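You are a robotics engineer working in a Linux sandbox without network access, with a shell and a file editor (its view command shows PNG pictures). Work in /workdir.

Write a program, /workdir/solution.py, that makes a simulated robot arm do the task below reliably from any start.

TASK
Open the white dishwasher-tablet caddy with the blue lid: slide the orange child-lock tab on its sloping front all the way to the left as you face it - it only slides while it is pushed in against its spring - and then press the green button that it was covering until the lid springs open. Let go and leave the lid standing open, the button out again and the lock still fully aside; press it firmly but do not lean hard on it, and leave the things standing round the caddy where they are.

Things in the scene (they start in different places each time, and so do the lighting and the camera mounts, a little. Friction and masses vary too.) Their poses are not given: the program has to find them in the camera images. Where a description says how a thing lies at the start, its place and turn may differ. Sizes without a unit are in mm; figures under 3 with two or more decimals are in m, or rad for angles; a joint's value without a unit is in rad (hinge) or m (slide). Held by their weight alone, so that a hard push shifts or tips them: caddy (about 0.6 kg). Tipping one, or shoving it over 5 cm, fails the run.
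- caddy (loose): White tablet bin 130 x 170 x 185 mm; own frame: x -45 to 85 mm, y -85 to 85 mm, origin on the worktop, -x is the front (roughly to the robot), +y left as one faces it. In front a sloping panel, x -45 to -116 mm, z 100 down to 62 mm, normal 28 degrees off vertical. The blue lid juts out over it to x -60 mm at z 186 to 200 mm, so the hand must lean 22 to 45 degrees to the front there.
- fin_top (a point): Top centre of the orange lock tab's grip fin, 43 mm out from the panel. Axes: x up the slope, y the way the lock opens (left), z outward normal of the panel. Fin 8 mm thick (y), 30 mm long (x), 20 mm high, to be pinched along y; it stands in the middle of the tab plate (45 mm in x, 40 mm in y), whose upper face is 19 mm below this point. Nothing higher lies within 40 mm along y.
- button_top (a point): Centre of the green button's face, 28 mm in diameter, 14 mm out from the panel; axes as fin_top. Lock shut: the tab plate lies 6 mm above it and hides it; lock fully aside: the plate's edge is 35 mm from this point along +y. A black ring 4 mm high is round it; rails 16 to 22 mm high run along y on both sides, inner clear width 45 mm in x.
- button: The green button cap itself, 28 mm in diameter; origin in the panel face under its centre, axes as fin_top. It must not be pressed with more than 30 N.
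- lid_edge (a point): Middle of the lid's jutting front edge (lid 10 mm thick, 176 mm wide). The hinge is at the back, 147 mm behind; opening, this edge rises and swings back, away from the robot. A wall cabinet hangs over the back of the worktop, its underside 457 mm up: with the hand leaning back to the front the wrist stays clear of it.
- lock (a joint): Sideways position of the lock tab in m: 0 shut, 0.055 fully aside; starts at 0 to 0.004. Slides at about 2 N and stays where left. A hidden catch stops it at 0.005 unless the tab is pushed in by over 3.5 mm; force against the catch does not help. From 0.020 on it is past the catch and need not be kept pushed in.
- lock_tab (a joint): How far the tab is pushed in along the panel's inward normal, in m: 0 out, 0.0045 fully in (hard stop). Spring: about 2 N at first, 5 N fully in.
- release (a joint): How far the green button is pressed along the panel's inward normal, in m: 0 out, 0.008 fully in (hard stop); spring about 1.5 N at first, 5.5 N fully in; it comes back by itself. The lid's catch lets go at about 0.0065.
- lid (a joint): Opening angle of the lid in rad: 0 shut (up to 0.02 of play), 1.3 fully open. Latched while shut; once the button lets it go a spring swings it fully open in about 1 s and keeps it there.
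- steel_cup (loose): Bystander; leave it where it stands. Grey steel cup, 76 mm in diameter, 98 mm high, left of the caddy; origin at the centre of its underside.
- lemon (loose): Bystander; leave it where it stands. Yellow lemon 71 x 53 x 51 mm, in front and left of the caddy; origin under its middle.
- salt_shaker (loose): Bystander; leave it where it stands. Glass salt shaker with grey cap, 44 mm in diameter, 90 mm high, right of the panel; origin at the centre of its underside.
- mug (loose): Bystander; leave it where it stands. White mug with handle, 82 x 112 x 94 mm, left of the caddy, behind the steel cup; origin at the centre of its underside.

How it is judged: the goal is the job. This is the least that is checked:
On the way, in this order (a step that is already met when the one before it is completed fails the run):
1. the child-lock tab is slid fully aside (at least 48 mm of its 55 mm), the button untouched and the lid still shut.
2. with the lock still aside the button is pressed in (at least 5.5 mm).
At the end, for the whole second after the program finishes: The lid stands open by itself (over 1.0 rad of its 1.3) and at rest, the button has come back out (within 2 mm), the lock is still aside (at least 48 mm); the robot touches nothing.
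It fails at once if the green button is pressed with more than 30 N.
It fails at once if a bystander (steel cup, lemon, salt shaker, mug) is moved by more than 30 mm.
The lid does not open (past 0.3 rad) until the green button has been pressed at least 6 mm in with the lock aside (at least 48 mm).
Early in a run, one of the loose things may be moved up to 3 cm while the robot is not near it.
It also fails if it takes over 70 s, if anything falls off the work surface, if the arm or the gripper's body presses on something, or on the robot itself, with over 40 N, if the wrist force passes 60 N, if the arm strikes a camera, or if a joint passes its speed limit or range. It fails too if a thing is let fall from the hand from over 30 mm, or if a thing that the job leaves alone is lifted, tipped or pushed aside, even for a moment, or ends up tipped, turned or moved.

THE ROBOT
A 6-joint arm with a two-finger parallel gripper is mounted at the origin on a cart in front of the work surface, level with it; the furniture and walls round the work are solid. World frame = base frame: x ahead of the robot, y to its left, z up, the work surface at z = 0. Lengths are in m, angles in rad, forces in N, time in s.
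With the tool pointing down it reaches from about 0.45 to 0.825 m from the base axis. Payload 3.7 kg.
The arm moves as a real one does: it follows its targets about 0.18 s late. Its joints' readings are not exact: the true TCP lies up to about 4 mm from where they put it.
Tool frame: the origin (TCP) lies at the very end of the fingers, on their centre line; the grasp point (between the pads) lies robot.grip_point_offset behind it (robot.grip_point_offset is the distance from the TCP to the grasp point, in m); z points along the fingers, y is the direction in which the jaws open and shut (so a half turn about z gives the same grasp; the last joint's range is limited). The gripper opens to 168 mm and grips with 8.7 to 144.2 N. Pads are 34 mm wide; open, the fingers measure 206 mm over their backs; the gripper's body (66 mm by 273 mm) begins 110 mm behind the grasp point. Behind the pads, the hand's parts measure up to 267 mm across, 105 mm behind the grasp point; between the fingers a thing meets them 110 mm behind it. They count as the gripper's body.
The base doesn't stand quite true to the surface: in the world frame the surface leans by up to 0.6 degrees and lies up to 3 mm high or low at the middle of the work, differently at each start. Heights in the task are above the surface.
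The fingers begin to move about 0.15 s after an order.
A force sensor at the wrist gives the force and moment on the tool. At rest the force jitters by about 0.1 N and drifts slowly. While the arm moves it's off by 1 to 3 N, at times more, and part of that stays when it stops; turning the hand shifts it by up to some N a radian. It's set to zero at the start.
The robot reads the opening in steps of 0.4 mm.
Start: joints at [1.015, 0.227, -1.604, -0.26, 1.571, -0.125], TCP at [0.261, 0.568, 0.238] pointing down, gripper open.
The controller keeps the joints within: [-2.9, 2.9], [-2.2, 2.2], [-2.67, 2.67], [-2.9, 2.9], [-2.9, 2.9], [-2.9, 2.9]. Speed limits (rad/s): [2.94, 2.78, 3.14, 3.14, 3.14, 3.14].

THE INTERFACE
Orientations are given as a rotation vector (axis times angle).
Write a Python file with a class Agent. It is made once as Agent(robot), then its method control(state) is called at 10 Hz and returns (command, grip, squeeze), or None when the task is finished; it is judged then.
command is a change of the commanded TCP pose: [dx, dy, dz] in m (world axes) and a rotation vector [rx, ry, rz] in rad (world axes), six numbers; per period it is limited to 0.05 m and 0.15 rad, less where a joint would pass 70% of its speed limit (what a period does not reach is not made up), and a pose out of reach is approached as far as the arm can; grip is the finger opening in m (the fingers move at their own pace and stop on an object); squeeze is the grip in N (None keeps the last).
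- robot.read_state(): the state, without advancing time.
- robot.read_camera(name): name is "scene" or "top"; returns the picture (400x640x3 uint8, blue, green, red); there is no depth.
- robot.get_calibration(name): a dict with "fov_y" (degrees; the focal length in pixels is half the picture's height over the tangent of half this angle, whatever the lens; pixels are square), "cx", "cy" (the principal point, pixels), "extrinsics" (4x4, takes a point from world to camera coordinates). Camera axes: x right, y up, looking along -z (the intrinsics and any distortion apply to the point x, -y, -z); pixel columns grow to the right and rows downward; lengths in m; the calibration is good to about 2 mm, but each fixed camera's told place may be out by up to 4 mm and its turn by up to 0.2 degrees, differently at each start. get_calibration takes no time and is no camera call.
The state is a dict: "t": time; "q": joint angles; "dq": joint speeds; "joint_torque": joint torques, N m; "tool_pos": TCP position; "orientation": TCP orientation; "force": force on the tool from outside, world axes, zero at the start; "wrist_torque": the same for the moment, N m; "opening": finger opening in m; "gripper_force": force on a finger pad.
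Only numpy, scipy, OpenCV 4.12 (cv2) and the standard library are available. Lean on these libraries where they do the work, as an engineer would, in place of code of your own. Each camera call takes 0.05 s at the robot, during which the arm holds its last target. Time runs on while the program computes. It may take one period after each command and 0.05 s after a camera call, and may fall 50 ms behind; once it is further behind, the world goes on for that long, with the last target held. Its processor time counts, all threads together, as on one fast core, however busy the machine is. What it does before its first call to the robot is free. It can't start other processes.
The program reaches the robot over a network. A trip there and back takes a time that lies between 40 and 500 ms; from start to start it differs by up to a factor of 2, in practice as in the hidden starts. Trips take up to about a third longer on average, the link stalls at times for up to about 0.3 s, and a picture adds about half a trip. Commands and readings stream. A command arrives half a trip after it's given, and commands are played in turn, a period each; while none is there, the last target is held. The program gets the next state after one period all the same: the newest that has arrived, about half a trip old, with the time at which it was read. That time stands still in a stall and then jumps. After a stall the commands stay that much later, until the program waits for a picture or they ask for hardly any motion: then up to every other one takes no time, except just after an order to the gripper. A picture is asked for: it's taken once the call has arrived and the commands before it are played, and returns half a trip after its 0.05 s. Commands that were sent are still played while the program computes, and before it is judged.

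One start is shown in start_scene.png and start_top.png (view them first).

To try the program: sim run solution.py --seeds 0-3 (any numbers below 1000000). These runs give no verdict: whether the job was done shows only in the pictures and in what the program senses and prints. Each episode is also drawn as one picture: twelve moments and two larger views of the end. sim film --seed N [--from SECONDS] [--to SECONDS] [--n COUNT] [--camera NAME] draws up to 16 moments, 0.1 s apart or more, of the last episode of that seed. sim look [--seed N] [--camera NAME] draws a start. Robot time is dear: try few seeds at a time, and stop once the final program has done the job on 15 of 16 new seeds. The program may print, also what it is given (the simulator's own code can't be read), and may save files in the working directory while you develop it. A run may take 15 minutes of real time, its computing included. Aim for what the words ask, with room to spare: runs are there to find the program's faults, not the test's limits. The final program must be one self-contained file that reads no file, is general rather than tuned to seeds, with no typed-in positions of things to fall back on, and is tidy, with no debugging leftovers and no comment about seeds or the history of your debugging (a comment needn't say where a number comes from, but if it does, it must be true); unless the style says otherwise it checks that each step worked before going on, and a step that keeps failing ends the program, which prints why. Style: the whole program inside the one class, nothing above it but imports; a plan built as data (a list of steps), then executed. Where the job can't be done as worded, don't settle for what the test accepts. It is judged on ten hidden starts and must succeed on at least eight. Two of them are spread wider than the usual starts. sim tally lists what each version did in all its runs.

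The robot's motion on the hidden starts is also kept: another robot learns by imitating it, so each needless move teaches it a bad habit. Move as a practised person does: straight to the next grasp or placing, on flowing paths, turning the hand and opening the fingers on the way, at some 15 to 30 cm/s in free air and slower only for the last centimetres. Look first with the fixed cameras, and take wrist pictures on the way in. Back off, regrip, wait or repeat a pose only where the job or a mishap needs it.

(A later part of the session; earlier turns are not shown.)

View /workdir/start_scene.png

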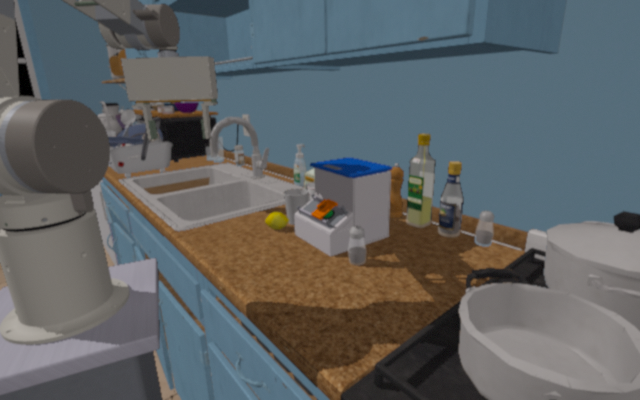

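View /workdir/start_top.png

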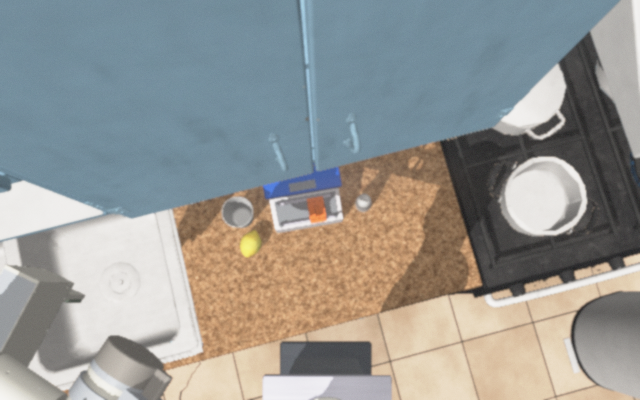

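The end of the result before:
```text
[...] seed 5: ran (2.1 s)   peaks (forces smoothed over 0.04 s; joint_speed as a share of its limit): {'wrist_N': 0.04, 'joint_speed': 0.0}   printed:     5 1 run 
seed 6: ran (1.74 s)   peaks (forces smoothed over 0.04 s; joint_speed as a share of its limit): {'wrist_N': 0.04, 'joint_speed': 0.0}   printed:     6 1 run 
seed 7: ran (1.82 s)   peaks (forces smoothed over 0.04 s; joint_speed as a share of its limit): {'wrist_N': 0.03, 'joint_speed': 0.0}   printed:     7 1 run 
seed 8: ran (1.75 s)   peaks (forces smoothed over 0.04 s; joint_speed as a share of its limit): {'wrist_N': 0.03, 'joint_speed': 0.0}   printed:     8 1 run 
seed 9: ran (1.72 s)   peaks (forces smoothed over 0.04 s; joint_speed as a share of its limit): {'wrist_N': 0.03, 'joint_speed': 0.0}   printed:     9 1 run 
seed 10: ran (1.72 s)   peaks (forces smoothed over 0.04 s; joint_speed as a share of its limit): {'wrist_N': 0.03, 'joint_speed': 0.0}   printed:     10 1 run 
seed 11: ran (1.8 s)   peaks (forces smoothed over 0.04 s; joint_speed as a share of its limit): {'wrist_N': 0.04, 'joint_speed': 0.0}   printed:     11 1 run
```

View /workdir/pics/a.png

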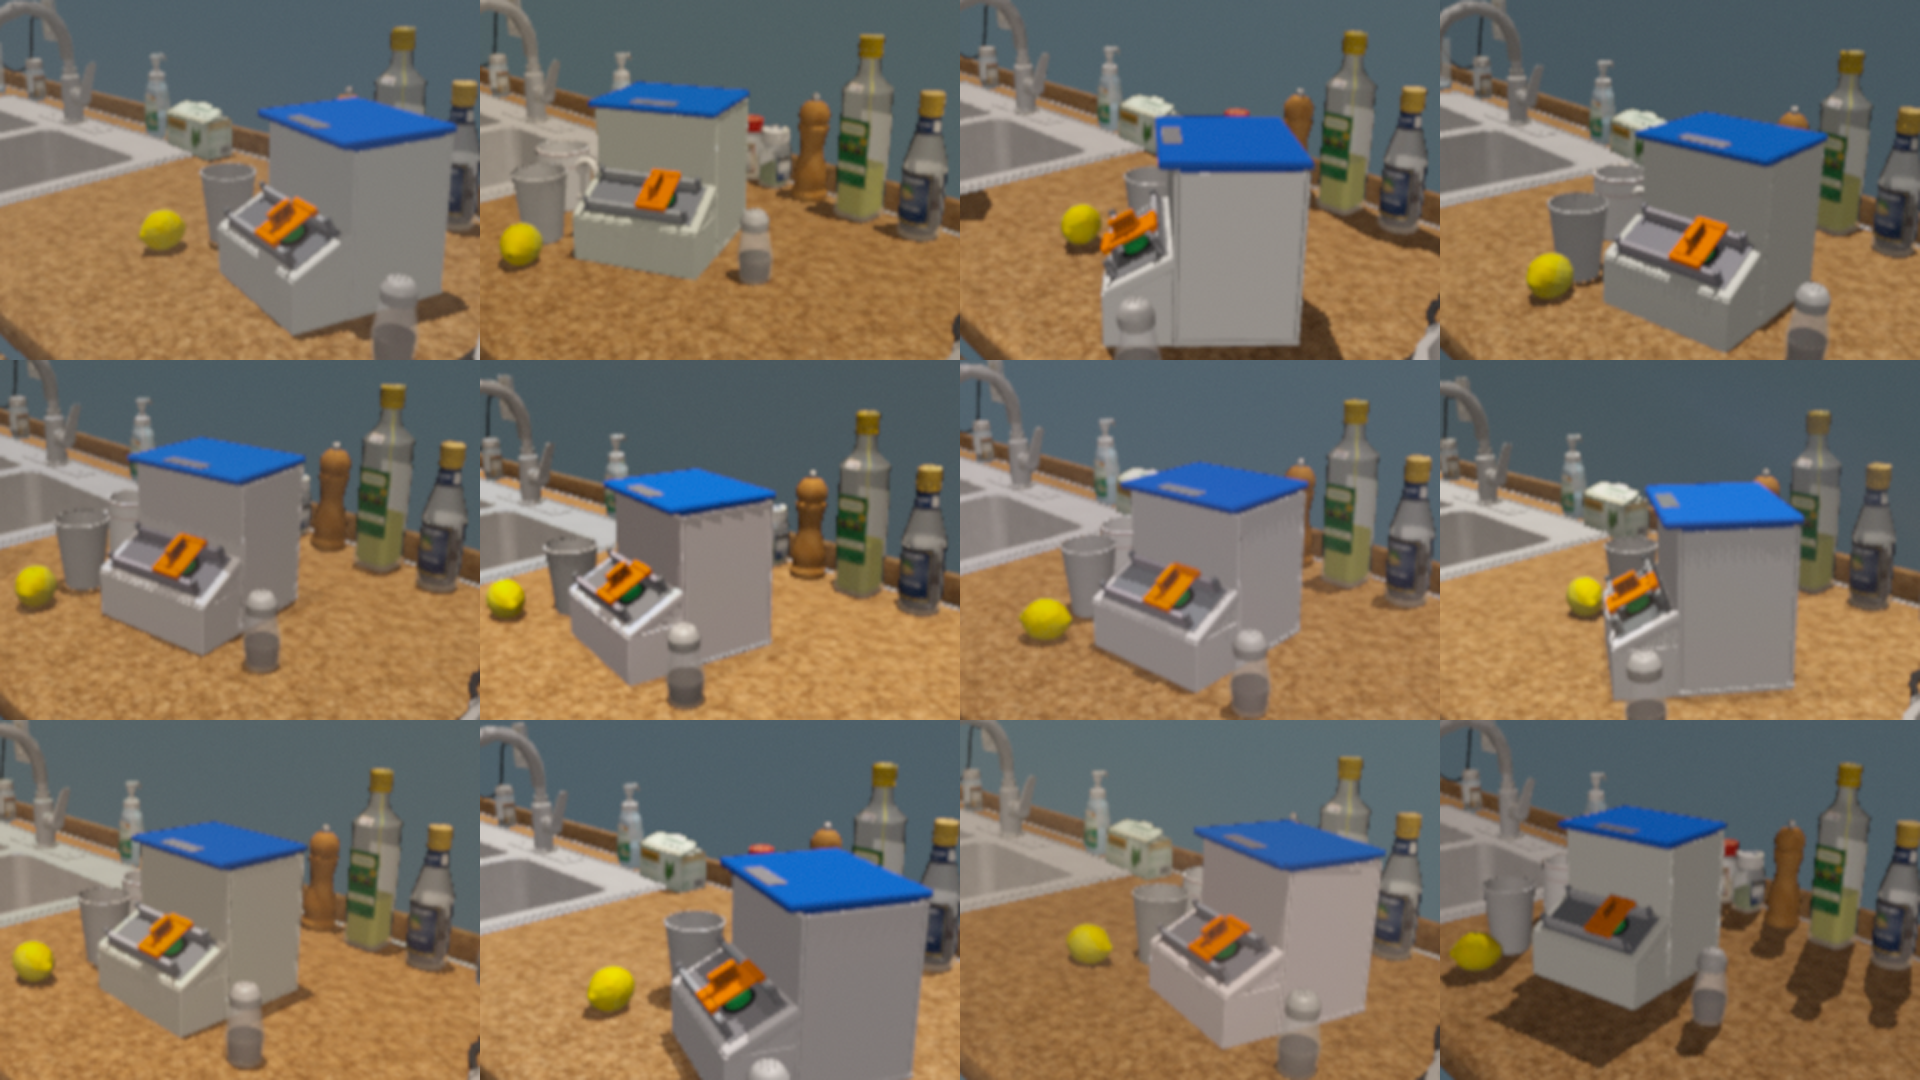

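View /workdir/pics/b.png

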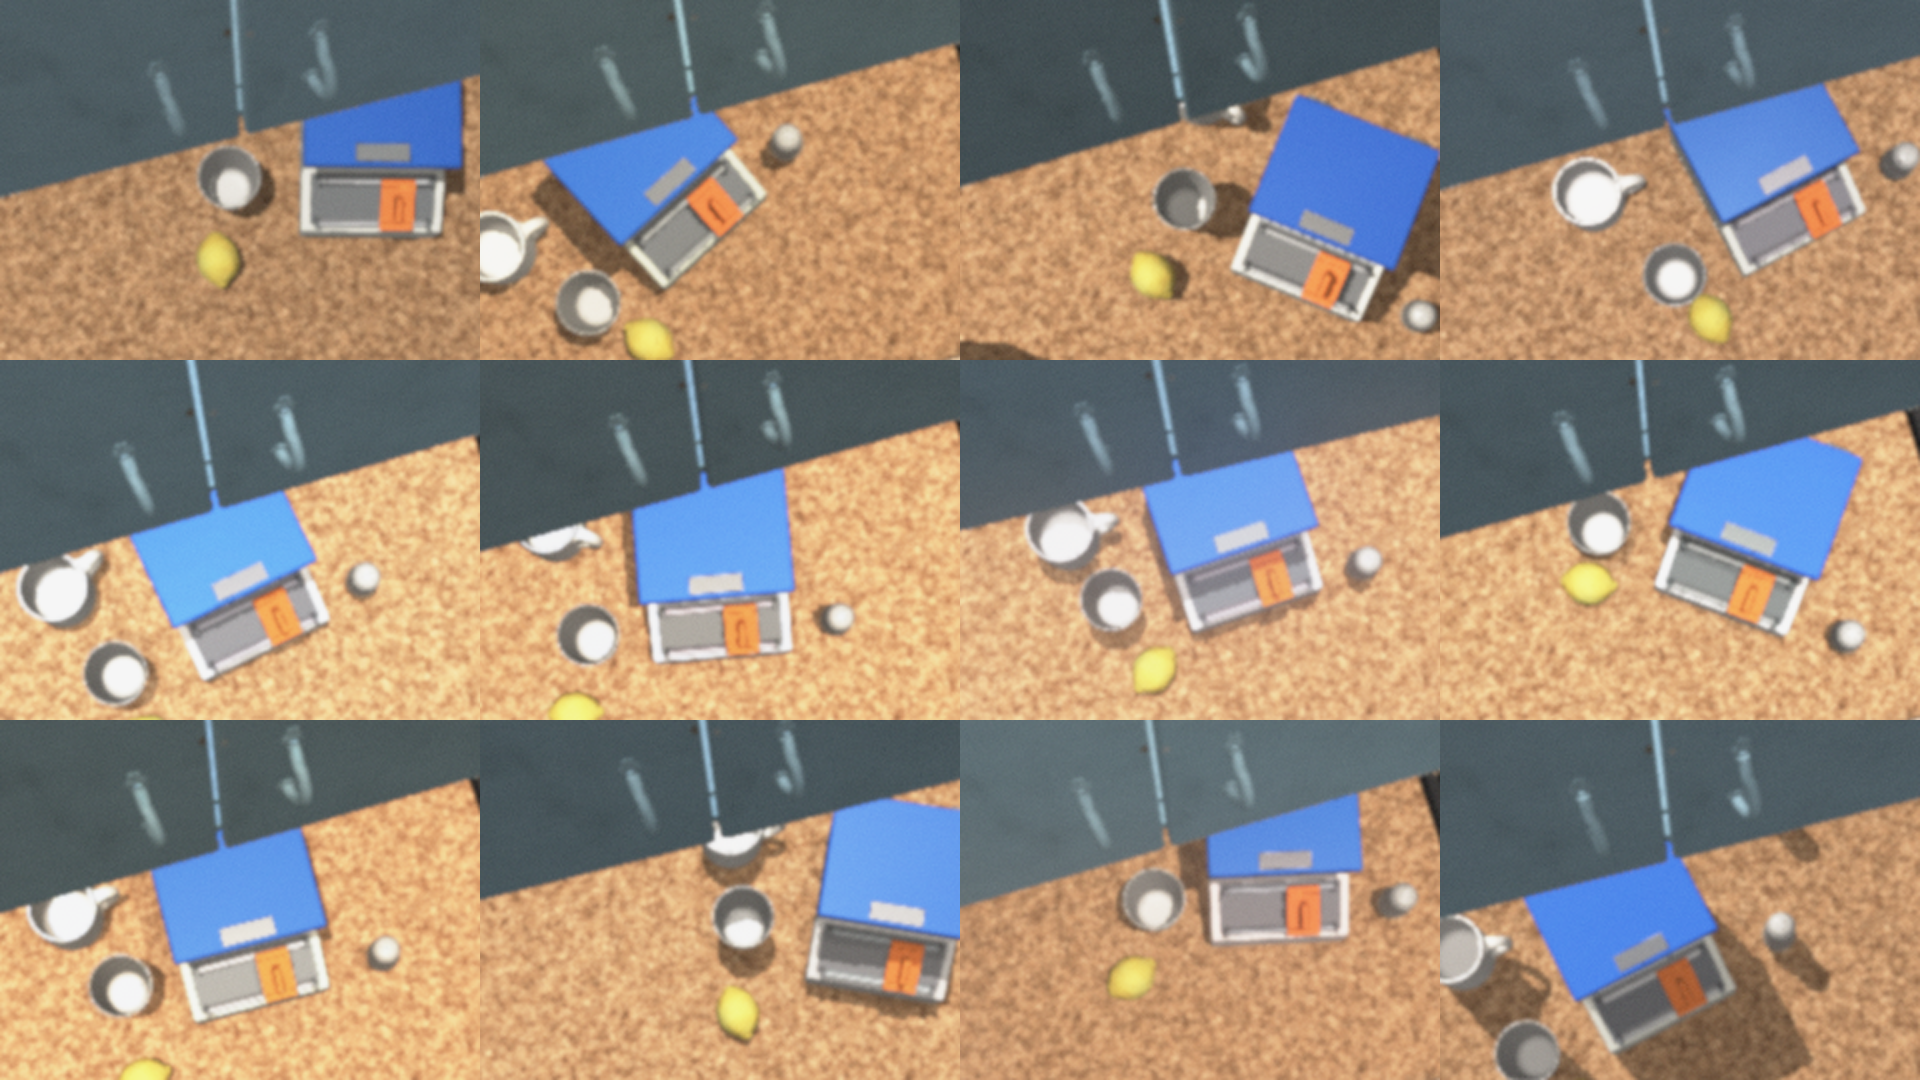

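```bash
cd /workdir; cat > dev/crop2.py <<'E'
import pickle,cv2,numpy as np,glob
rows=[]
for f in sorted(glob.glob('data/g*.pkl')):
    d=pickle.load(open(f,'rb')); r=[]
    for n in('scene','top'):
        im=d[n]; h=cv2.cvtColor(im,cv2.COLOR_BGR2HSV)
        m=cv2.inRange(h,(102,130,70),(120,255,255))
        k,l,s,c=cv2.connectedComponentsWithStats(m); i=1+np.argmax(s[1:,4])
        cx,cy=c[i].astype(int)
        o=cv2.inRange(h,(5,175 if n=='top' else 205,120),(20,255,255)); o[:cy]=0;o[cy+70:]=0;o[:,:cx-60]=0;o[:,cx+40:]=0
        k,l2,s2,c2=cv2.connectedComponentsWithStats(o); j=1+np.argmax(s2[1:,4])
        print(n,np.sort(s[1:,4])[::-1][:3],np.median(im[l==i],0),np.median(h[l==i],0),s2[j,4],np.median(im[l2==j],0),np.median(h[l2==j],0))
        x,y=c2[j].astype(int)
        r.append(cv2.resize(im[y-24:y+24,x-24:x+24],None,fx=6.5,fy=6.5,interpolation=cv2.INTER_CUBIC))
    rows.append(np.hstack(r))
cv2.imwrite('pics/a.png',np.vstack([np.hstack(rows[i:i+3]) for i in range(0,12,3)]))
E
python3 dev/crop2.py
```

View /workdir/pics/a.png

```text
scene [1440] [188. 102.  35.] [107. 205. 188.] 242 [  0.  116.5 209.5] [ 17.  255.  209.5]
top [2292] [202. 113.  66.] [110. 172. 202.] 103 [ 69. 126. 224.] [ 11. 176. 224.]
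scene [879] [176.  99.  23.] [105. 222. 176.] 287 [  0. 110. 208.] [ 16. 255. 208.]
top [2715] [224. 138.  82.] [108. 161. 224.] 37 [ 65. 117. 216.] [ 11. 178. 216.]
scene [1836] [183.  94.  23.] [107. 222. 183.] 243 [  0.  93. 180.] [ 15. 255. 180.]
top [4513    4] [216. 121.  74.] [110. 168. 216.] 68 [ 59. 112. 204.] [ 11. 178. 204.]
scene [1340] [180.  95.  18.] [106. 228. 180.] 371 [  0. 115. 215.] [ 16. 255. 215.]
top [3271    7] [222. 140.  93.] [109. 148. 222.] 70 [ 70.5 126.  229. ] [ 11. 177. 229.]
scene [1114] [190. 107.  33.] [106. 210. 190.] 259 [  0. 112. 201.] [ 17. 255. 201.]
top [3176] [245. 180. 107.] [104.  143.5 245. ] 4 [ 69.5 129.5 221.5] [ 12.  175.  221.5]
scene [1135] [211. 117.  20.] [105. 230. 211.] 247 [  0. 117. 209.] [ 17. 255. 209.]
top [3842] [244. 166. 103.] [107. 146. 244.] 14 [ 66.5 124.  216. ] [ 11. 177. 216.]
scene [1223] [187.  98.  38.] [108. 203. 187.] 285 [  0. 116. 201.] [ 17. 255. 201.]
Traceback (most recent call last):
  File "/workdir/dev/crop2.py", line 11, in <module>
    k,l2,s2,c2=cv2.connectedComponentsWithStats(o); j=1+np.argmax(s2[1:,4])
                                                        ~~~~~~~~~^^^^^^^^^^
ValueError: attempt to get argmax of an empty sequence
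```

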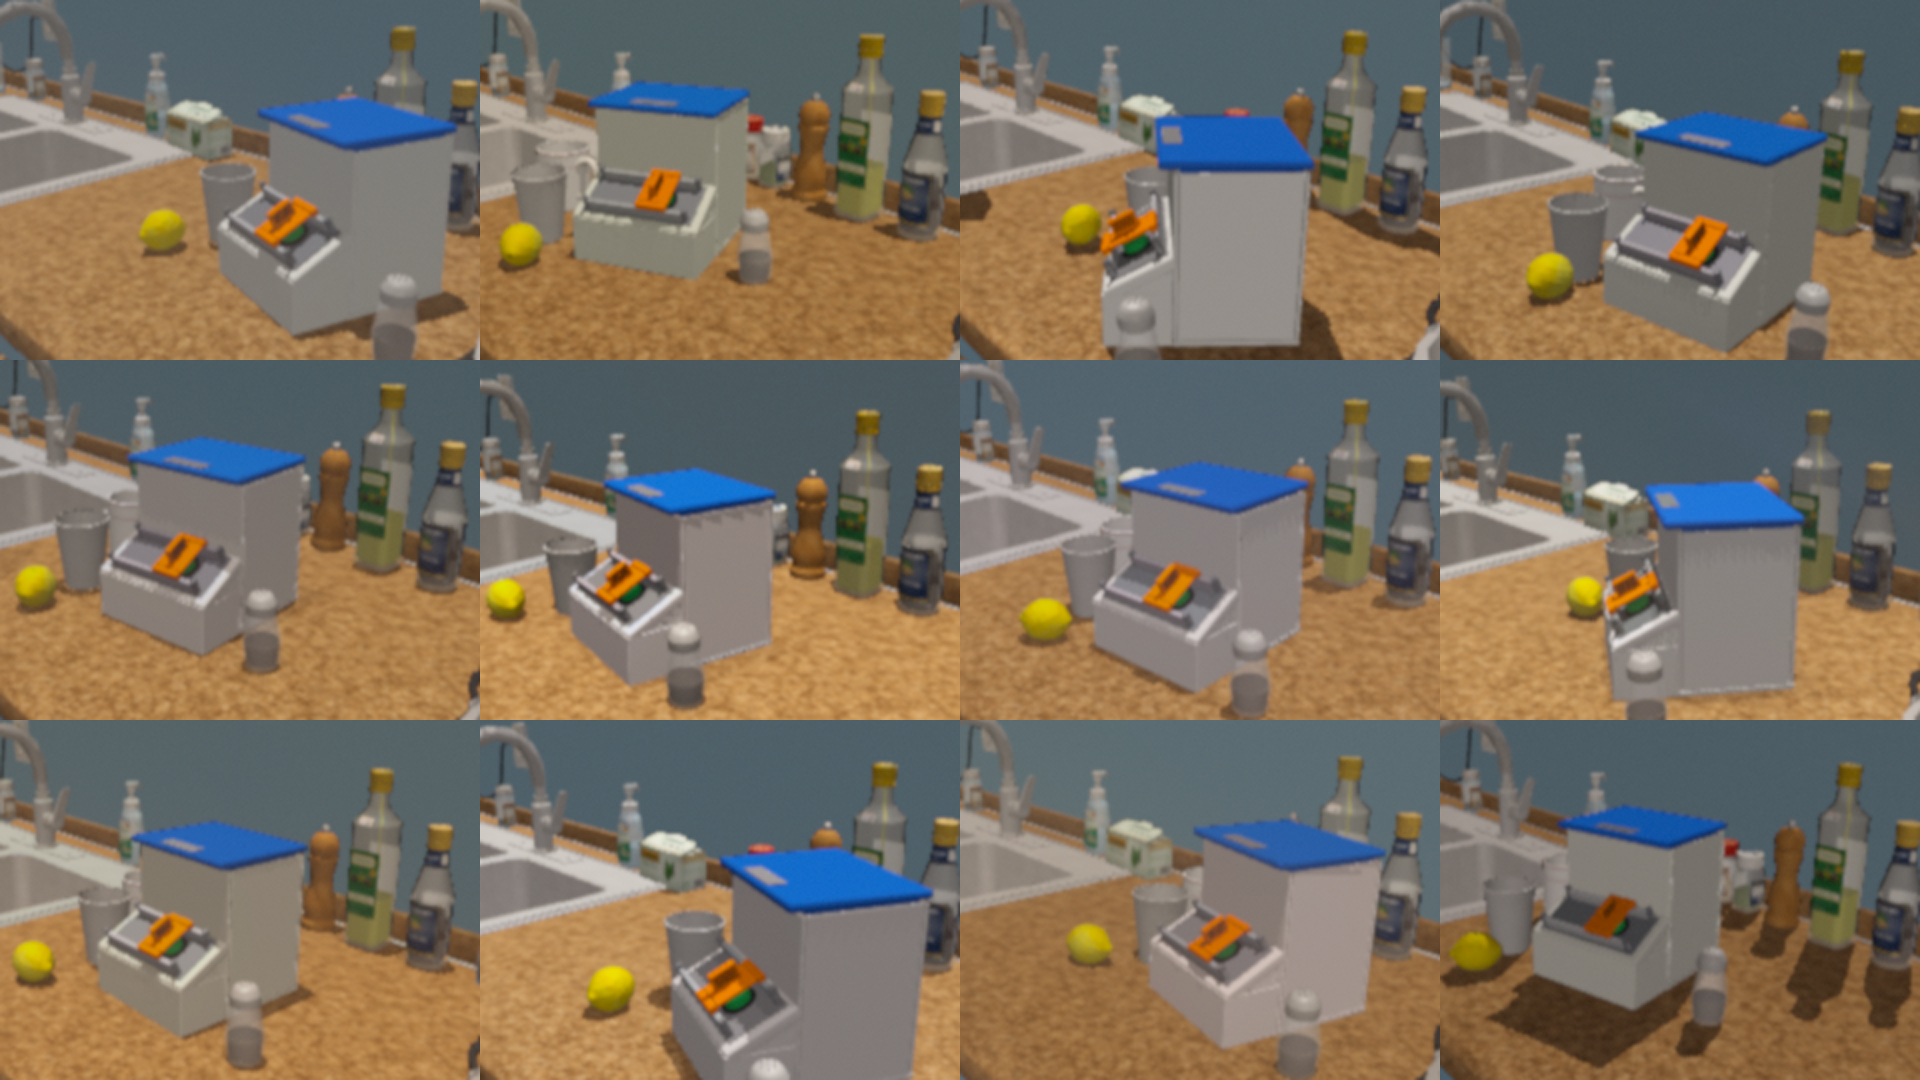

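```bash
cd /workdir; sed -i "s/175 if n/150 if n/" dev/crop2.py; python3 dev/crop2.py | tail -12
```

View /workdir/pics/a.png

```text
scene [1223] [187.  98.  38.] [108. 203. 187.] 285 [  0. 116. 201.] [ 17. 255. 201.]
top [2436    2    2] [241. 167. 114.] [108. 134. 241.] 6 [ 92.5 143.5 225.5] [ 12.  150.5 225.5]
scene [1427] [215. 118.  34.] [106. 214. 215.] 172 [  0. 122. 213.] [ 17. 255. 213.]
top [3927] [245. 159.  96.] [107. 154. 245.] 384 [ 89. 167. 243.] [ 15. 162. 243.]
scene [1066] [179.  98.  39.] [107. 198. 179.] 256 [  0. 123. 206.] [ 18. 255. 206.]
top [3435    7    3] [236. 156.  99.] [107. 148. 236.] 350 [ 89. 175. 242.] [ 17. 162. 242.]
scene [2043] [203. 108.  20.] [106. 229. 203.] 378 [  0.   90.5 178.5] [ 15.  255.  178.5]
top [4289    5] [239. 160. 106.] [108. 142. 239.] 369 [ 73. 134. 227.] [ 12. 171. 227.]
scene [1236] [167.  95.  43.] [107. 189. 167.] 230 [  0. 104. 198.] [ 16. 255. 198.]
top [1834    8    3] [226. 143.  94.] [109. 148. 226.] 342 [ 87. 143. 240.] [ 11. 163. 240.]
scene [975] [164.  84.  18.] [107. 227. 164.] 198 [  0.  60. 128.] [ 14. 255. 128.]
top [3582] [235. 136.  79.] [109. 169. 235.] 333 [ 52.  92. 167.] [ 11. 175. 167.]
```

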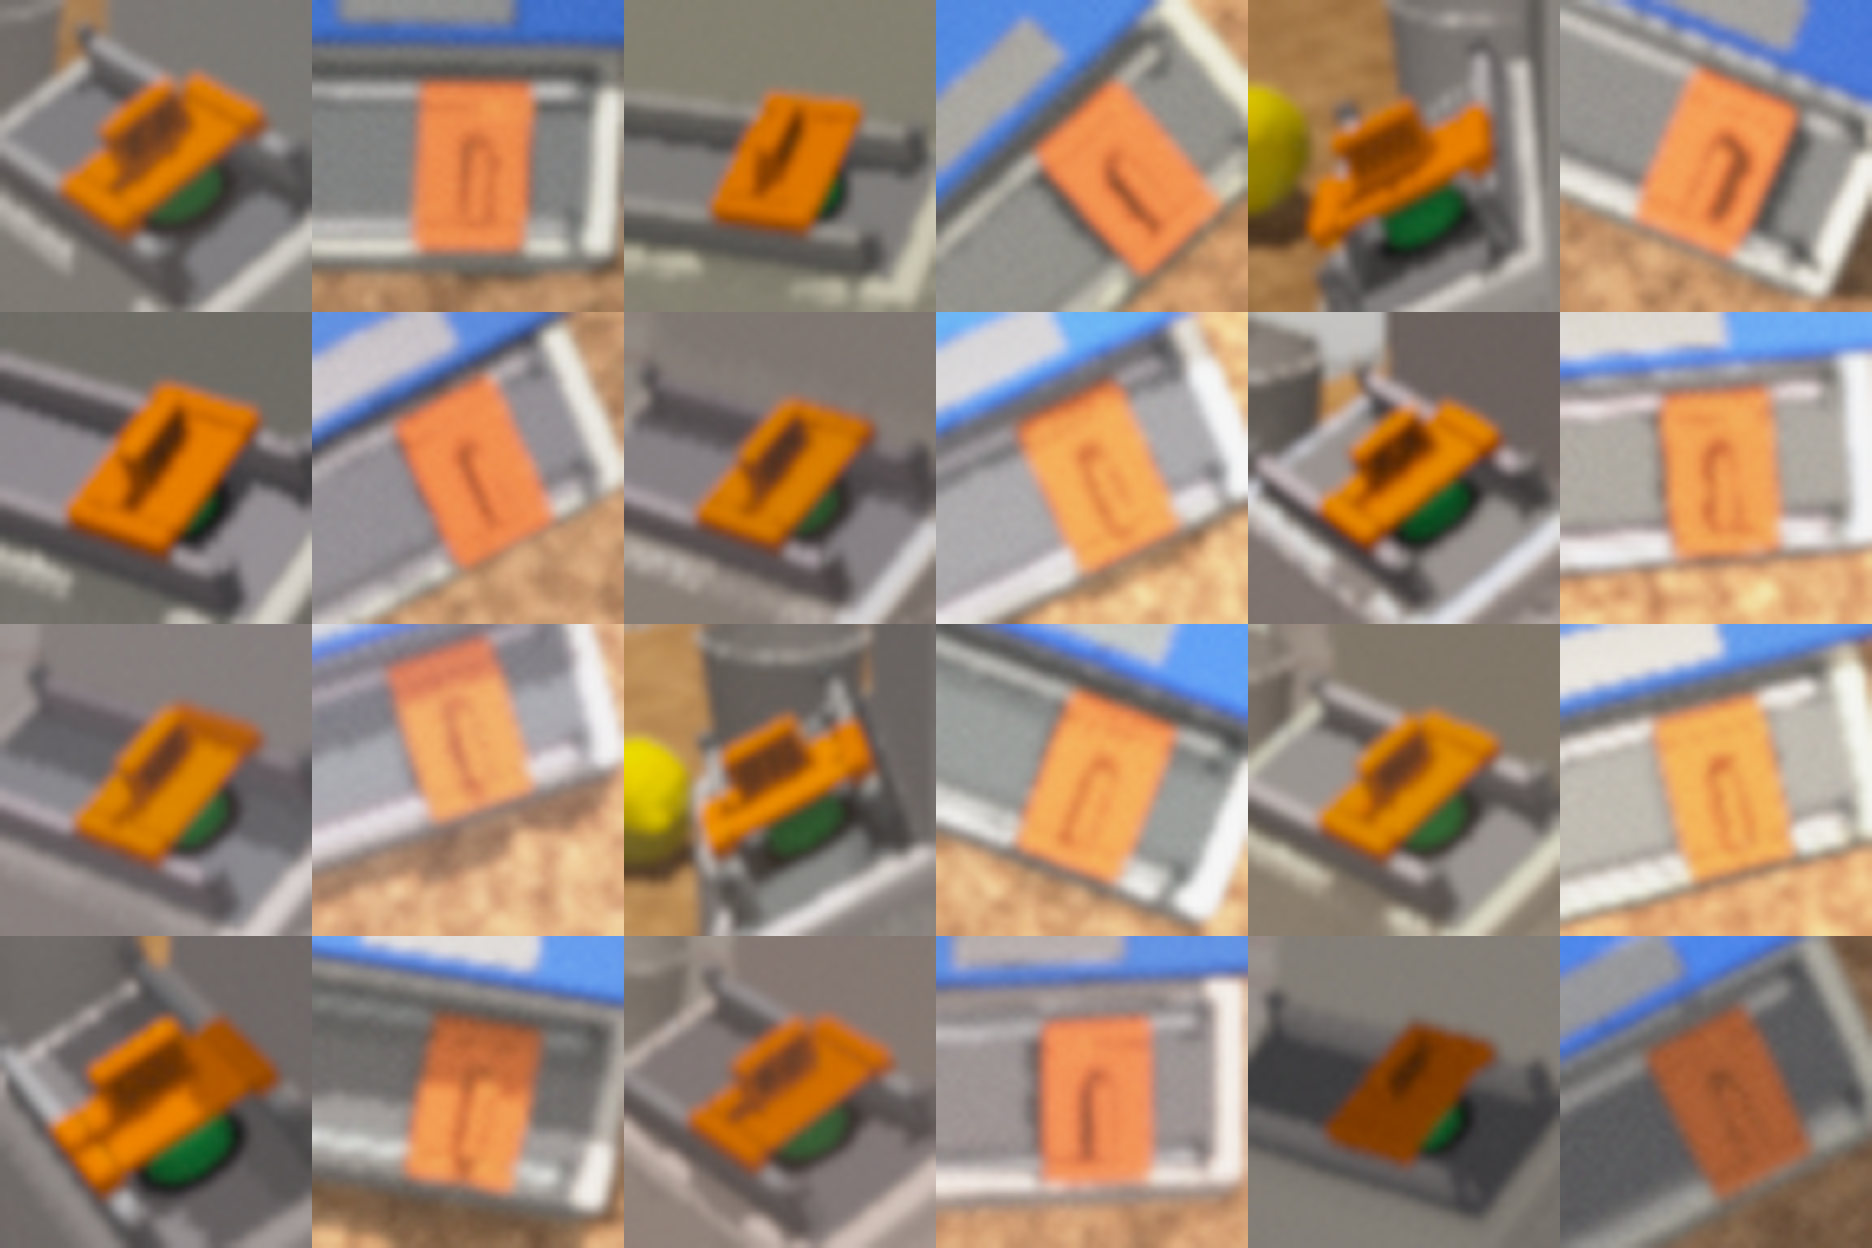

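```bash
cd /workdir; cat > dev/per.py <<'E'
import pickle,cv2,numpy as np,glob,itertools,time
from scipy.optimize import least_squares
from scipy.ndimage import map_coordinates
from scipy.spatial.transform import Rotation as Rot
S=np.radians(28)
PR=Rot.from_rotvec([0,-S,0]).as_matrix()
def box(x,y,z): return np.array(list(itertools.product(x,y,z)),float)
D0=dict(xb=.087,lw=.088,z0=.186,z1=.196,px=-.0805,pz=.081,ty=-.022,hx=.032,hy=.020,s0=.020,s1=.026,xf=-.06)
def parts(D,lock=0):
    o=np.array([D['px'],D['ty']+lock,D['pz']]); hy=(-D['hy'],D['hy'])
    tab=[box((-.0225,.0225),hy,(.020,.024)),box((-.015,.015),(-.004,.004),(.024,.043)),box((.0225,D['hx']),hy,(D['s0'],D['s1'])),box((-D['hx'],-.0225),hy,(D['s0'],D['s1']))]
    return {'blue':[box((D['xf'],D['xb']),(-D['lw'],D['lw']),(D['z0'],D['z1']))],'orange':[b@PR.T+o for b in tab]}
def proj(cal,P):
    E=cal['extrinsics'];c=P@E[:3,:3].T+E[:3,3];f=200/np.tan(np.radians(cal['fov_y'])/2)
    return np.stack([cal['cx']+f*c[...,0]/-c[...,2],cal['cy']-f*c[...,1]/-c[...,2]],-1)
def world(p,P):
    c,s=np.cos(p[3]),np.sin(p[3]); return P@np.array([[c,s,0],[-s,c,0],[0,0,1]])+p[:3]
def outline(cal,p,boxes):
    uv=[proj(cal,world(p,b)).astype(np.float32) for b in boxes]
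    H=[cv2.convexHull(u,returnPoints=False).ravel() for u in uv]
    I=[];N=[];T=[]
    for k,(u,h) in enumerate(zip(uv,H)):
        for a,b in zip(h,np.roll(h,-1)):
            e=u[b]-u[a];L=np.hypot(*e)
            if L<4: continue
            n=np.array([e[1],-e[0]])/L
            for t in np.arange(1.5,L-1.4,1.5)/L:
                q=u[a]+t*e+1.0*n
                if any(cv2.pointPolygonTest(uv[j][H[j]],(float(q[0]),float(q[1])),True)>-.5 for j in range(len(uv)) if j!=k): continue
                I.append((8*k+a,8*k+b));T.append(t);N.append(n)
    return np.array(I),np.array(T)[:,None],np.array(N)
def pts(boxes,I,T):
    V=np.vstack(boxes);return V[I[:,0]]*(1-T)+V[I[:,1]]*T
def feats(im):
    f=im.astype(np.float32);d=f[...,0]-f[...,2]
    return {'blue':np.maximum(d,0),'orange':np.maximum(-d,0)}
def samp(F,uv): return map_coordinates(F,[uv[...,1],uv[...,0]],order=1,mode='nearest')
def edges(F,uv,N,r):
    s=np.arange(-r,r+.01,.25);q=uv[:,None]+s[None,:,None]*N[:,None]
    g=samp(F,q-N[:,None])-samp(F,q+N[:,None]);i=g.argmax(1);m=g.max(1)
    w=np.maximum(g-.6*m[:,None],0)+1e-9
    ok=(m>30)&(i>0)&(i<len(s)-1)
    return uv+((w@s)/w.sum(1))[:,None]*N,ok
def coarse(cal,F,p,M,r):
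    sh=np.array(list(itertools.product(range(-r,r+1),repeat=2)));sc=0
    for c in M:
        I,T,N=outline(cal,p,M[c]);uv=proj(cal,world(p,pts(M[c],I,T)))[None]+sh[:,None]
        sc=sc+np.clip(samp(F[c],uv-1.5*N)-samp(F[c],uv+1.5*N),0,100).mean(1)
    return sc.max(),sh[sc.argmax()]
def init(d):
    h=cv2.cvtColor(d['scene'],cv2.COLOR_BGR2HSV);m=cv2.inRange(h,(102,160,70),(120,255,255))
    k,l,s,c=cv2.connectedComponentsWithStats(m);u,v=c[1+np.argmax(s[1:,4])]
    cal=d['scene_cal'];f=200/np.tan(np.radians(cal['fov_y'])/2);W=np.linalg.inv(cal['extrinsics'])
    r=W[:3,:3]@[(u-cal['cx'])/f,-(v-cal['cy'])/f,-1];P=W[:3,3]+r*(.191-W[2,3])/r[2]
    F=feats(d['scene']);M=parts(D0);best=[]
    for y in np.radians(np.arange(-60,75,4)):
        p=np.array([P[0]-.0135*np.cos(y),P[1]-.0135*np.sin(y),0,y]);best.append((coarse(cal,F,p,M,3)[0],p))
    return max(best,key=lambda b:b[0])[1]
def match(d,x,D,r,sh=None):
    out=[];M=parts(D,x[4])
    for k,n in enumerate(('scene','top')):
        cal=d[n+'_cal'];F=feats(d[n]);off=x[5+2*k:7+2*k]+(0 if sh is None else sh[k])
        for c in M:
            I,T,N=outline(cal,x,M[c]);q,ok=edges(F[c],proj(cal,world(x,pts(M[c],I,T)))+off,N,r)
            out.append((k,cal,c,I[ok],T[ok],N[ok],q[ok]))
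    return out
def res(x,D,obs):
    M=parts(D,x[4]);R=[((proj(cal,world(x,pts(M[c],I,T)))+x[5+2*k:7+2*k]-q)*N).sum(1) for k,cal,c,I,T,N,q in obs]
    return np.concatenate(R+[.5*np.array([x[2]/.002,(x[4]-.002)/.0012]),.5*x[5:]/1.3])
if __name__=='__main__':
    ds=[pickle.load(open(f,'rb')) for f in sorted(glob.glob('data/g*.pkl'))];X=[];D=dict(D0)
    for d in ds:
        x=np.r_[init(d),.002,0,0,0,0];x0=x.copy()
        sh=[coarse(d[n+'_cal'],feats(d[n]),x,parts(D),14)[1] for n in('scene','top')]
        for r in(4,3,2):
            o=match(d,x,D,r,sh);sh=None
            x=least_squares(res,x,args=(D,o),loss='soft_l1',f_scale=.5,x_scale=[.002]*3+[.02,.002]+[1]*4).x
        X.append(x);print(x0[:4].round(3),x.round(3),res(x,D,o).std().round(2))
    keys=['xb','lw','z0','z1','px','pz','ty','hx','hy','s0','s1']
    for it in range(3):
        O=[match(d,x,D,2.5) for d,x in zip(ds,X)]
        def f(v):
            DD={**D,**dict(zip(keys,v))};return np.concatenate([res(x,DD,o) for x,o in zip(v[len(keys):].reshape(-1,9),O)])
        v=least_squares(f,np.r_[[D[k] for k in keys],np.ravel(X)],loss='soft_l1',f_scale=.5,x_scale='jac',max_nfev=12).x
        D.update(zip(keys,v));X=list(v[len(keys):].reshape(-1,9));print({k:round(float(1000*D[k]),1) for k in D},np.median(np.abs(f(v))))
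    np.set_printoptions(suppress=True,linewidth=200);print((np.array(X)*[1000,1000,1000,57.3,1000,1,1,1,1]).round(1));print(np.mean(X,0))
    ims=[]
    for d,x in zip(ds[:6],X):
        for k,n in enumerate(('scene','top')):
            cal=d[n+'_cal'];c=proj(cal,world(x,np.array([-.02,0,.14]))).astype(int)-55
            im=cv2.resize(d[n][c[1]:c[1]+110,c[0]:c[0]+110],None,fx=4,fy=4,interpolation=cv2.INTER_CUBIC)
            for kk,_,cc,I,T,N,q in match(d,x,D,2):
                if kk==k:
                    for u in proj(cal,world(x,pts(parts(D,x[4])[cc],I,T)))+x[5+2*k:7+2*k]: cv2.circle(im,tuple(((u-c+.5)*4-.5).round().astype(int).tolist()),1,(0,255,0),-1)
            ims.append(im)
    cv2.imwrite('pics/a.png',np.vstack([np.hstack(ims[i:i+4]) for i in(0,4,8)]))
E
time python3 dev/per.py
```

View /workdir/pics/a.png

```text
[ 0.666 -0.118  0.     0.   ] [ 6.680e-01 -1.050e-01 -6.000e-03 -6.000e-03 -4.000e-03  2.500e-02
 -2.472e+00  9.653e+00  7.238e+00] 0.61
[0.586 0.096 0.    0.768] [ 5.850e-01  9.800e-02  2.000e-03  7.260e-01 -2.000e-03 -2.600e-01
  6.350e-01 -1.700e-01  3.148e+00] 0.65
[ 0.529 -0.155  0.    -0.419] [ 5.440e-01 -1.260e-01 -1.600e-02 -4.190e-01 -4.000e-03 -1.690e+00
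 -4.766e+00  6.376e+00  1.072e+00] 0.55
[ 0.598 -0.082  0.     0.489] [ 6.2900e-01 -3.9000e-02 -1.1000e-02  4.8300e-01 -5.0000e-03 -2.2170e+00
  2.5900e-01  1.6827e+01  1.2730e+01] 0.8
[0.592 0.045 0.    0.489] [ 6.2400e-01  7.4000e-02 -1.0000e-02  4.2800e-01 -3.0000e-03 -7.5090e+00
 -7.8700e-01  1.9779e+01  2.0674e+01] 0.92
[0.567 0.021 0.    0.07 ] [ 5.8100e-01  5.5000e-02 -1.0000e-02  7.5000e-02 -1.0000e-03 -1.0800e-01
 -1.5960e+00  1.3219e+01  8.4150e+00] 0.66
[ 0.615 -0.005  0.     0.349] [ 6.3600e-01  2.5000e-02 -4.0000e-03  3.5400e-01 -2.0000e-03 -2.8850e+00
  1.2020e+00  1.8719e+01  1.5534e+01] 0.73
[ 0.592 -0.101  0.    -0.349] [ 6.000e-01 -7.300e-02 -5.000e-03 -3.720e-01 -4.000e-03  8.660e-01
 -9.930e-01  8.994e+00  2.828e+00] 0.59
[0.586 0.016 0.    0.209] [ 6.0800e-01  5.6000e-02 -1.1000e-02  2.3500e-01  0.0000e+00 -1.3990e+00
 -4.2000e-01  1.8665e+01  1.3413e+01] 0.75
[ 0.594 -0.174  0.    -0.14 ] [ 6.2900e-01 -1.4100e-01 -1.5000e-02 -1.5300e-01 -4.0000e-03 -6.9300e+00
 -2.5110e+00  1.2994e+01  1.4160e+01] 0.63
[ 0.666 -0.09   0.     0.   ] [ 6.680e-01 -8.000e-02  0.000e+00  2.700e-02 -4.000e-03 -1.836e+00
  8.500e-02  7.213e+00  8.028e+00] 0.65
[0.555 0.075 0.    0.489] [ 5.9400e-01  1.3400e-01 -1.5000e-02  4.9700e-01 -3.0000e-03 -3.5960e+00
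 -1.4500e-01  2.0415e+01  1.7008e+01] 0.79
{'xb': 84.9, 'lw': 87.5, 'z0': 181.0, 'z1': 186.7, 'px': -79.8, 'pz': 73.1, 'ty': -27.8, 'hx': 32.2, 'hy': 20.5, 's0': 18.7, 's1': 21.6, 'xf': -60.0} 0.16436465091935074
{'xb': 84.9, 'lw': 87.3, 'z0': 183.8, 'z1': 188.5, 'px': -80.5, 'pz': 75.2, 'ty': -27.9, 'hx': 32.4, 'hy': 20.4, 's0': 18.7, 's1': 19.9, 'xf': -60.0} 0.17307023051635587
{'xb': 84.8, 'lw': 87.3, 'z0': 184.7, 'z1': 189.4, 'px': -80.4, 'pz': 76.0, 'ty': -27.9, 'hx': 32.3, 'hy': 20.3, 's0': 18.7, 's1': 20.3, 'xf': -60.0} 0.17721179602419723
[[ 650.4 -127.1   -0.1   -0.7    1.2   -0.7   -5.    -0.     0.2]
 [ 582.4   98.3    1.4   41.5    3.6    0.7   -1.6   -0.1    2.1]
 [ 535.9 -150.4   -7.9  -24.3    2.    -3.7   -6.7   -4.5   -2.3]
 [ 595.4  -68.7   -1.3   27.6    0.5    1.9   -1.9    3.2   -1.2]
 [ 583.6   36.3    1.7   24.1    1.4   -1.4   -2.8    2.7    3.8]
 [ 560.6   23.9   -2.5    3.8    2.7    0.1   -3.8   -0.6    0.4]
 [ 603.4  -12.4    7.    19.8    3.    -0.3   -1.1    2.7    1.9]
 [ 587.4  -96.5    2.3  -21.3    1.7    0.4   -2.7   -1.6   -2.4]
 [ 580.1   18.4    1.9   13.1    4.5   -0.3   -1.8    1.8    2.3]
 [ 597.4 -170.6    1.    -8.9    1.3   -4.5   -3.4   -0.5    1.2]
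 [ 656.5  -94.6   -3.1    0.9    2.2   -1.4   -5.     1.3    3. ]
 [ 559.3   90.5   -3.3   28.2    1.4   -0.3   -1.9    1.4    2. ]]
[ 0.59102672 -0.03773053 -0.00025222  0.15073742  0.0021197  -0.78595639 -3.1513496   0.48580269  0.90539793]

real	0m11.854s
user	0m25.219s
sys	0m0.228s
```

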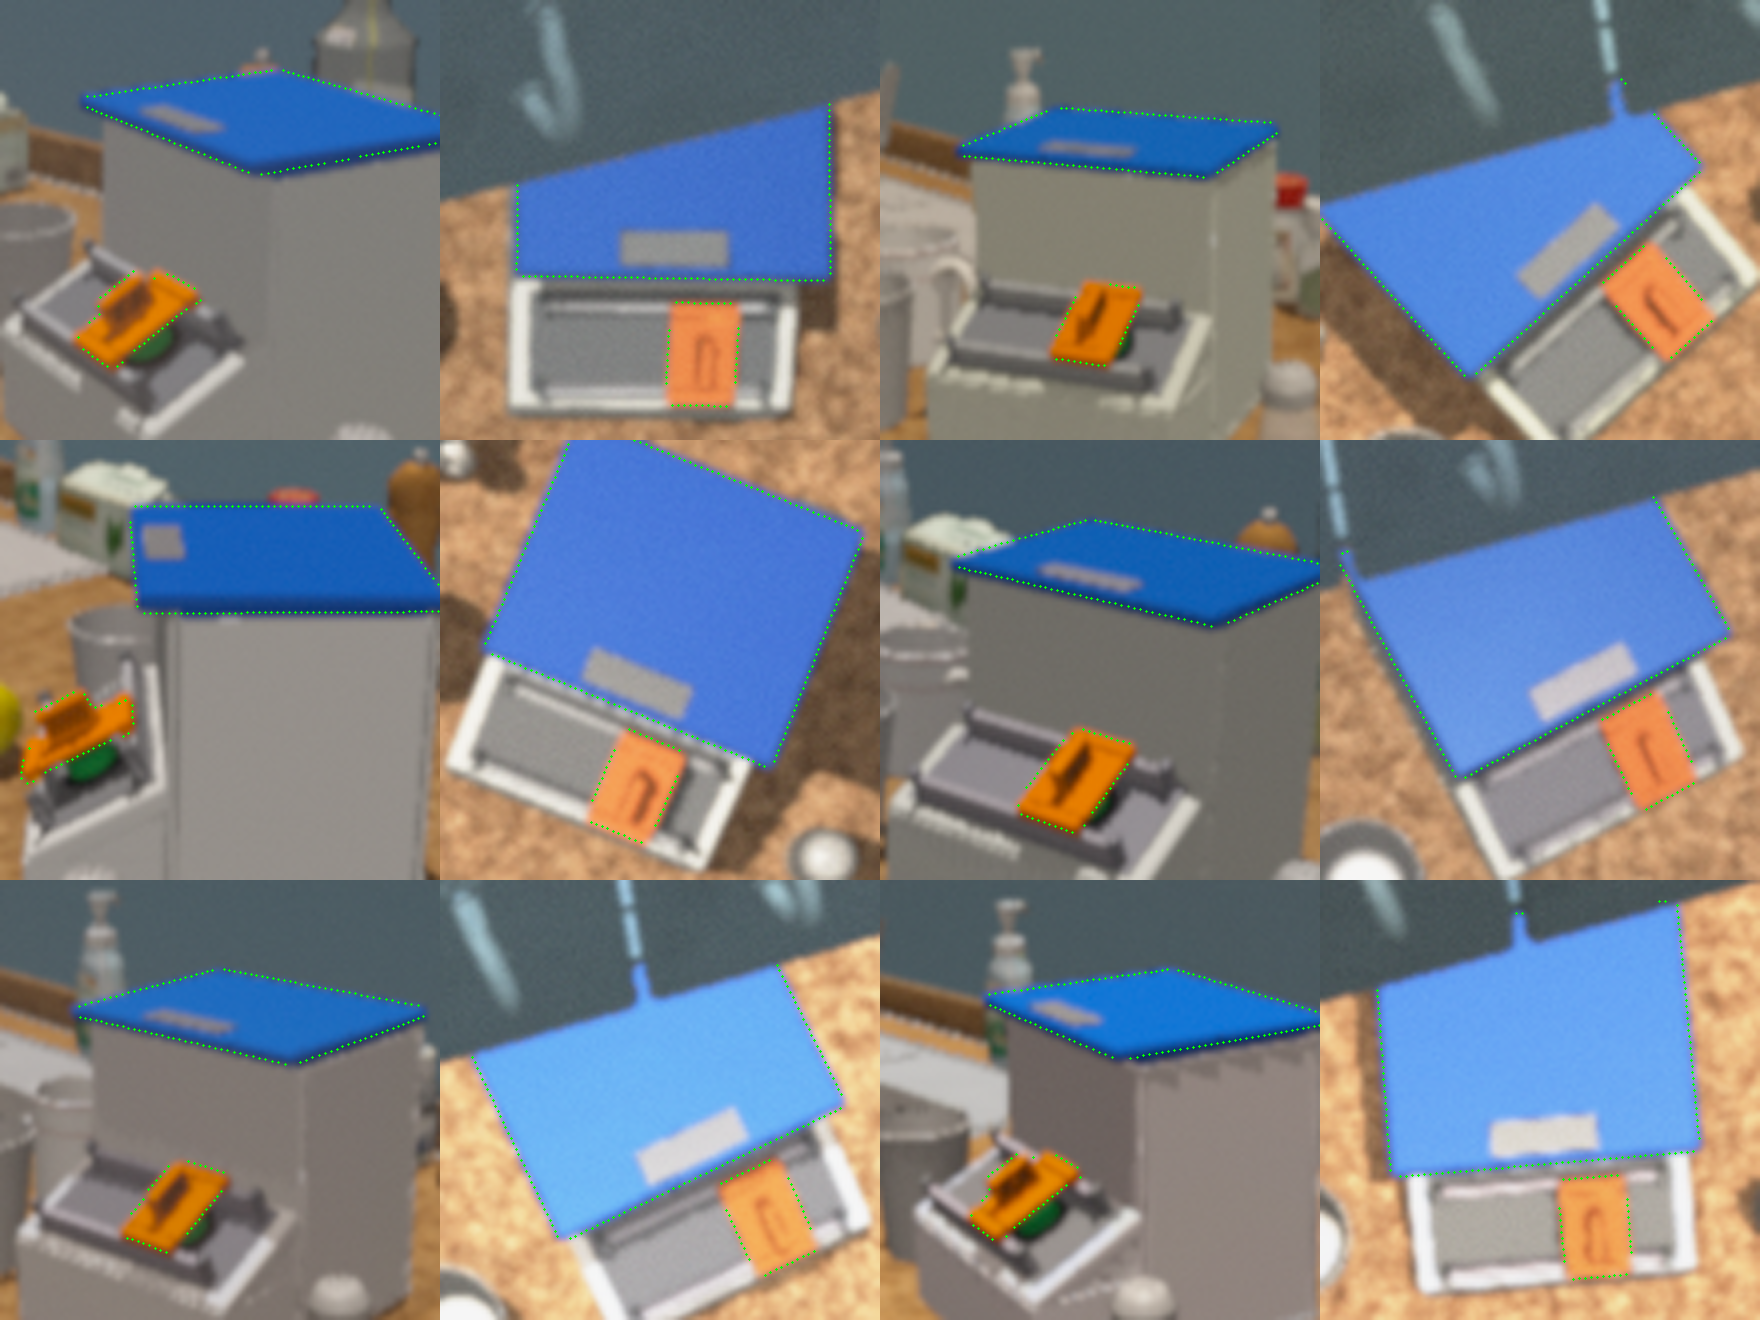

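```bash
cd /workdir; python3 - <<'E'
s=open('dev/per.py').read()
s=s.replace("c,s=np.cos(p[3]),np.sin(p[3]); return P@np.array([[c,s,0],[-s,c,0],[0,0,1]])+p[:3]",
"t=p[9:11] if len(p)>9 else (0,0); return P@Rot.from_euler('zxy',[p[3],*t]).as_matrix().T+p[:3]")
s=s.replace("F=feats(d[n]);off","F=feats(d[n]) if n=='top' else {'blue':-d[n][...,2].astype(np.float32),'orange':-d[n][...,0].astype(np.float32)};off")
s=s.replace("[.5*np.array([x[2]/.002,(x[4]-.002)/.0012]),.5*x[5:]/1.3])","[np.repeat(.3*np.r_[x[2]/.002,(x[4]-.002)/.0012,x[5:9]/1.3,x[9:]/.005],8)]) ")
s=s.replace(".002,0,0,0,0]",".002,0,0,0,0,0,0]").replace("+[1]*4)","+[1]*4+[.005]*2)").replace("reshape(-1,9)","reshape(-1,11)").replace("1000,1,1,1,1]","1000,1,1,1,1,57.3,57.3]").replace("ty=-.022","ty=-.028").replace("m>30","m>20").replace("    ds=[","    np.set_printoptions(suppress=True,linewidth=200);ds=[")
open('dev/per.py','w').write(s)
E
time python3 dev/per.py
```

```text
[ 0.666 -0.118  0.    -0.07 ] [ 0.649 -0.123  0.    -0.003  0.001  0.244 -1.741  1.321  0.642 -0.001  0.012] 0.48
[0.586 0.097 0.    0.698] [ 0.581  0.094 -0.     0.723  0.004  0.844 -0.228 -1.169  1.37  -0.009  0.004] 0.56
[ 0.529 -0.155  0.    -0.419] [ 0.542 -0.131 -0.015 -0.421  0.002 -1.58  -4.751  4.443 -0.019 -0.005 -0.005] 0.56
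[ 0.598 -0.082  0.     0.489] [ 0.598 -0.078 -0.002  0.476  0.002 -0.2   -0.399  0.524 -0.033 -0.019 -0.002] 0.61
[0.591 0.046 0.    0.419] [ 0.578  0.029 -0.001  0.421  0.003 -0.077 -2.2    0.858  1.619 -0.019  0.007] 0.55
[0.567 0.021 0.    0.07 ] [ 0.562  0.026 -0.003  0.071  0.003  0.117 -1.03   0.442  0.974 -0.005  0.002] 0.5
[ 0.615 -0.004  0.     0.279] [ 0.601 -0.016  0.     0.348  0.003 -0.319 -1.69   2.076  1.179 -0.016  0.009] 0.49
[ 0.592 -0.101  0.    -0.349] [ 0.595 -0.089 -0.005 -0.373  0.002 -0.28  -1.823  1.941  0.359  0.001 -0.002] 0.44
[0.586 0.016 0.    0.209] [ 0.577  0.016 -0.002  0.228  0.005  0.083 -0.968  1.113  1.432 -0.01   0.006] 0.47
[ 0.594 -0.173  0.    -0.209] [ 0.603 -0.153 -0.009 -0.155  0.001 -0.92  -2.562  7.965  3.759 -0.005  0.006] 0.61
[ 0.666 -0.09   0.     0.   ] [ 0.649 -0.092 -0.     0.027  0.002  0.623 -1.519  1.616  1.493 -0.001  0.017] 0.47
[0.555 0.075 0.    0.489] [ 0.558  0.084 -0.004  0.486  0.003 -0.06  -0.71   0.273  1.485 -0.023  0.003] 0.53
{'xb': 84.0, 'lw': 86.8, 'z0': 189.0, 'z1': 196.0, 'px': -80.1, 'pz': 82.2, 'ty': -28.3, 'hx': 31.8, 'hy': 20.1, 's0': 17.8, 's1': 20.6, 'xf': -60.0} 0.17192568209647122
{'xb': 83.9, 'lw': 86.8, 'z0': 188.9, 'z1': 195.9, 'px': -80.3, 'pz': 82.1, 'ty': -28.3, 'hx': 31.9, 'hy': 20.1, 's0': 17.6, 's1': 20.1, 'xf': -60.0} 0.17521560707418826
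{'xb': 83.9, 'lw': 86.8, 'z0': 188.9, 'z1': 195.9, 'px': -80.3, 'pz': 82.1, 'ty': -28.3, 'hx': 31.9, 'hy': 20.1, 's0': 17.7, 's1': 20.0, 'xf': -60.0} 0.17554966892605328
[[ 647.8 -124.8    1.2   -0.4    1.     0.2   -1.5   -0.4    0.1    0.7    0.5]
 [ 580.2   97.3    0.    41.5    3.4    1.1    0.1   -0.4    1.7   -0.1    0.3]
 [ 535.7 -137.7   -1.3  -24.1    1.1   -1.4    0.    -1.1   -1.9    1.2   -0. ]
 [ 599.1  -73.3   -0.8   27.3    1.1    0.1    0.7    1.4    0.1   -0.2   -0.5]
 [ 576.4   31.6    0.3   24.2    1.9    0.3   -1.4    0.8    1.6   -0.2    0.5]
 [ 559.6   26.5   -1.     3.8    2.5    0.7   -0.3   -0.3    0.6    0.6    0.2]
 [ 599.1  -16.4    2.6   19.9    3.     0.1   -0.8    1.     0.8   -0.1    0.5]
 [ 590.8  -90.2    0.7  -21.2    1.4    0.1    0.4   -0.6   -1.     1.3   -0.2]
 [ 576.1   15.6    0.    13.1    4.4    0.6   -0.3    0.2    1.2    0.2    0.3]
 [ 589.  -169.4    0.5   -8.7    1.3   -1.8   -0.8   -0.8   -1.3    0.4    0.6]
 [ 648.5  -94.1    0.     1.3    1.9    0.4   -1.5    0.2    1.1    0.6    0.6]
 [ 556.3   86.9   -2.2   28.1    2.     0.4    0.4    0.3    1.3   -0.3    0.2]]
[ 0.58822592 -0.03732724  0.00001258  0.15235756  0.00207528  0.07624844 -0.40729754  0.02268508  0.36754881  0.00583669  0.00440224]

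real	0m13.709s
user	0m26.386s
sys	0m0.233s
```

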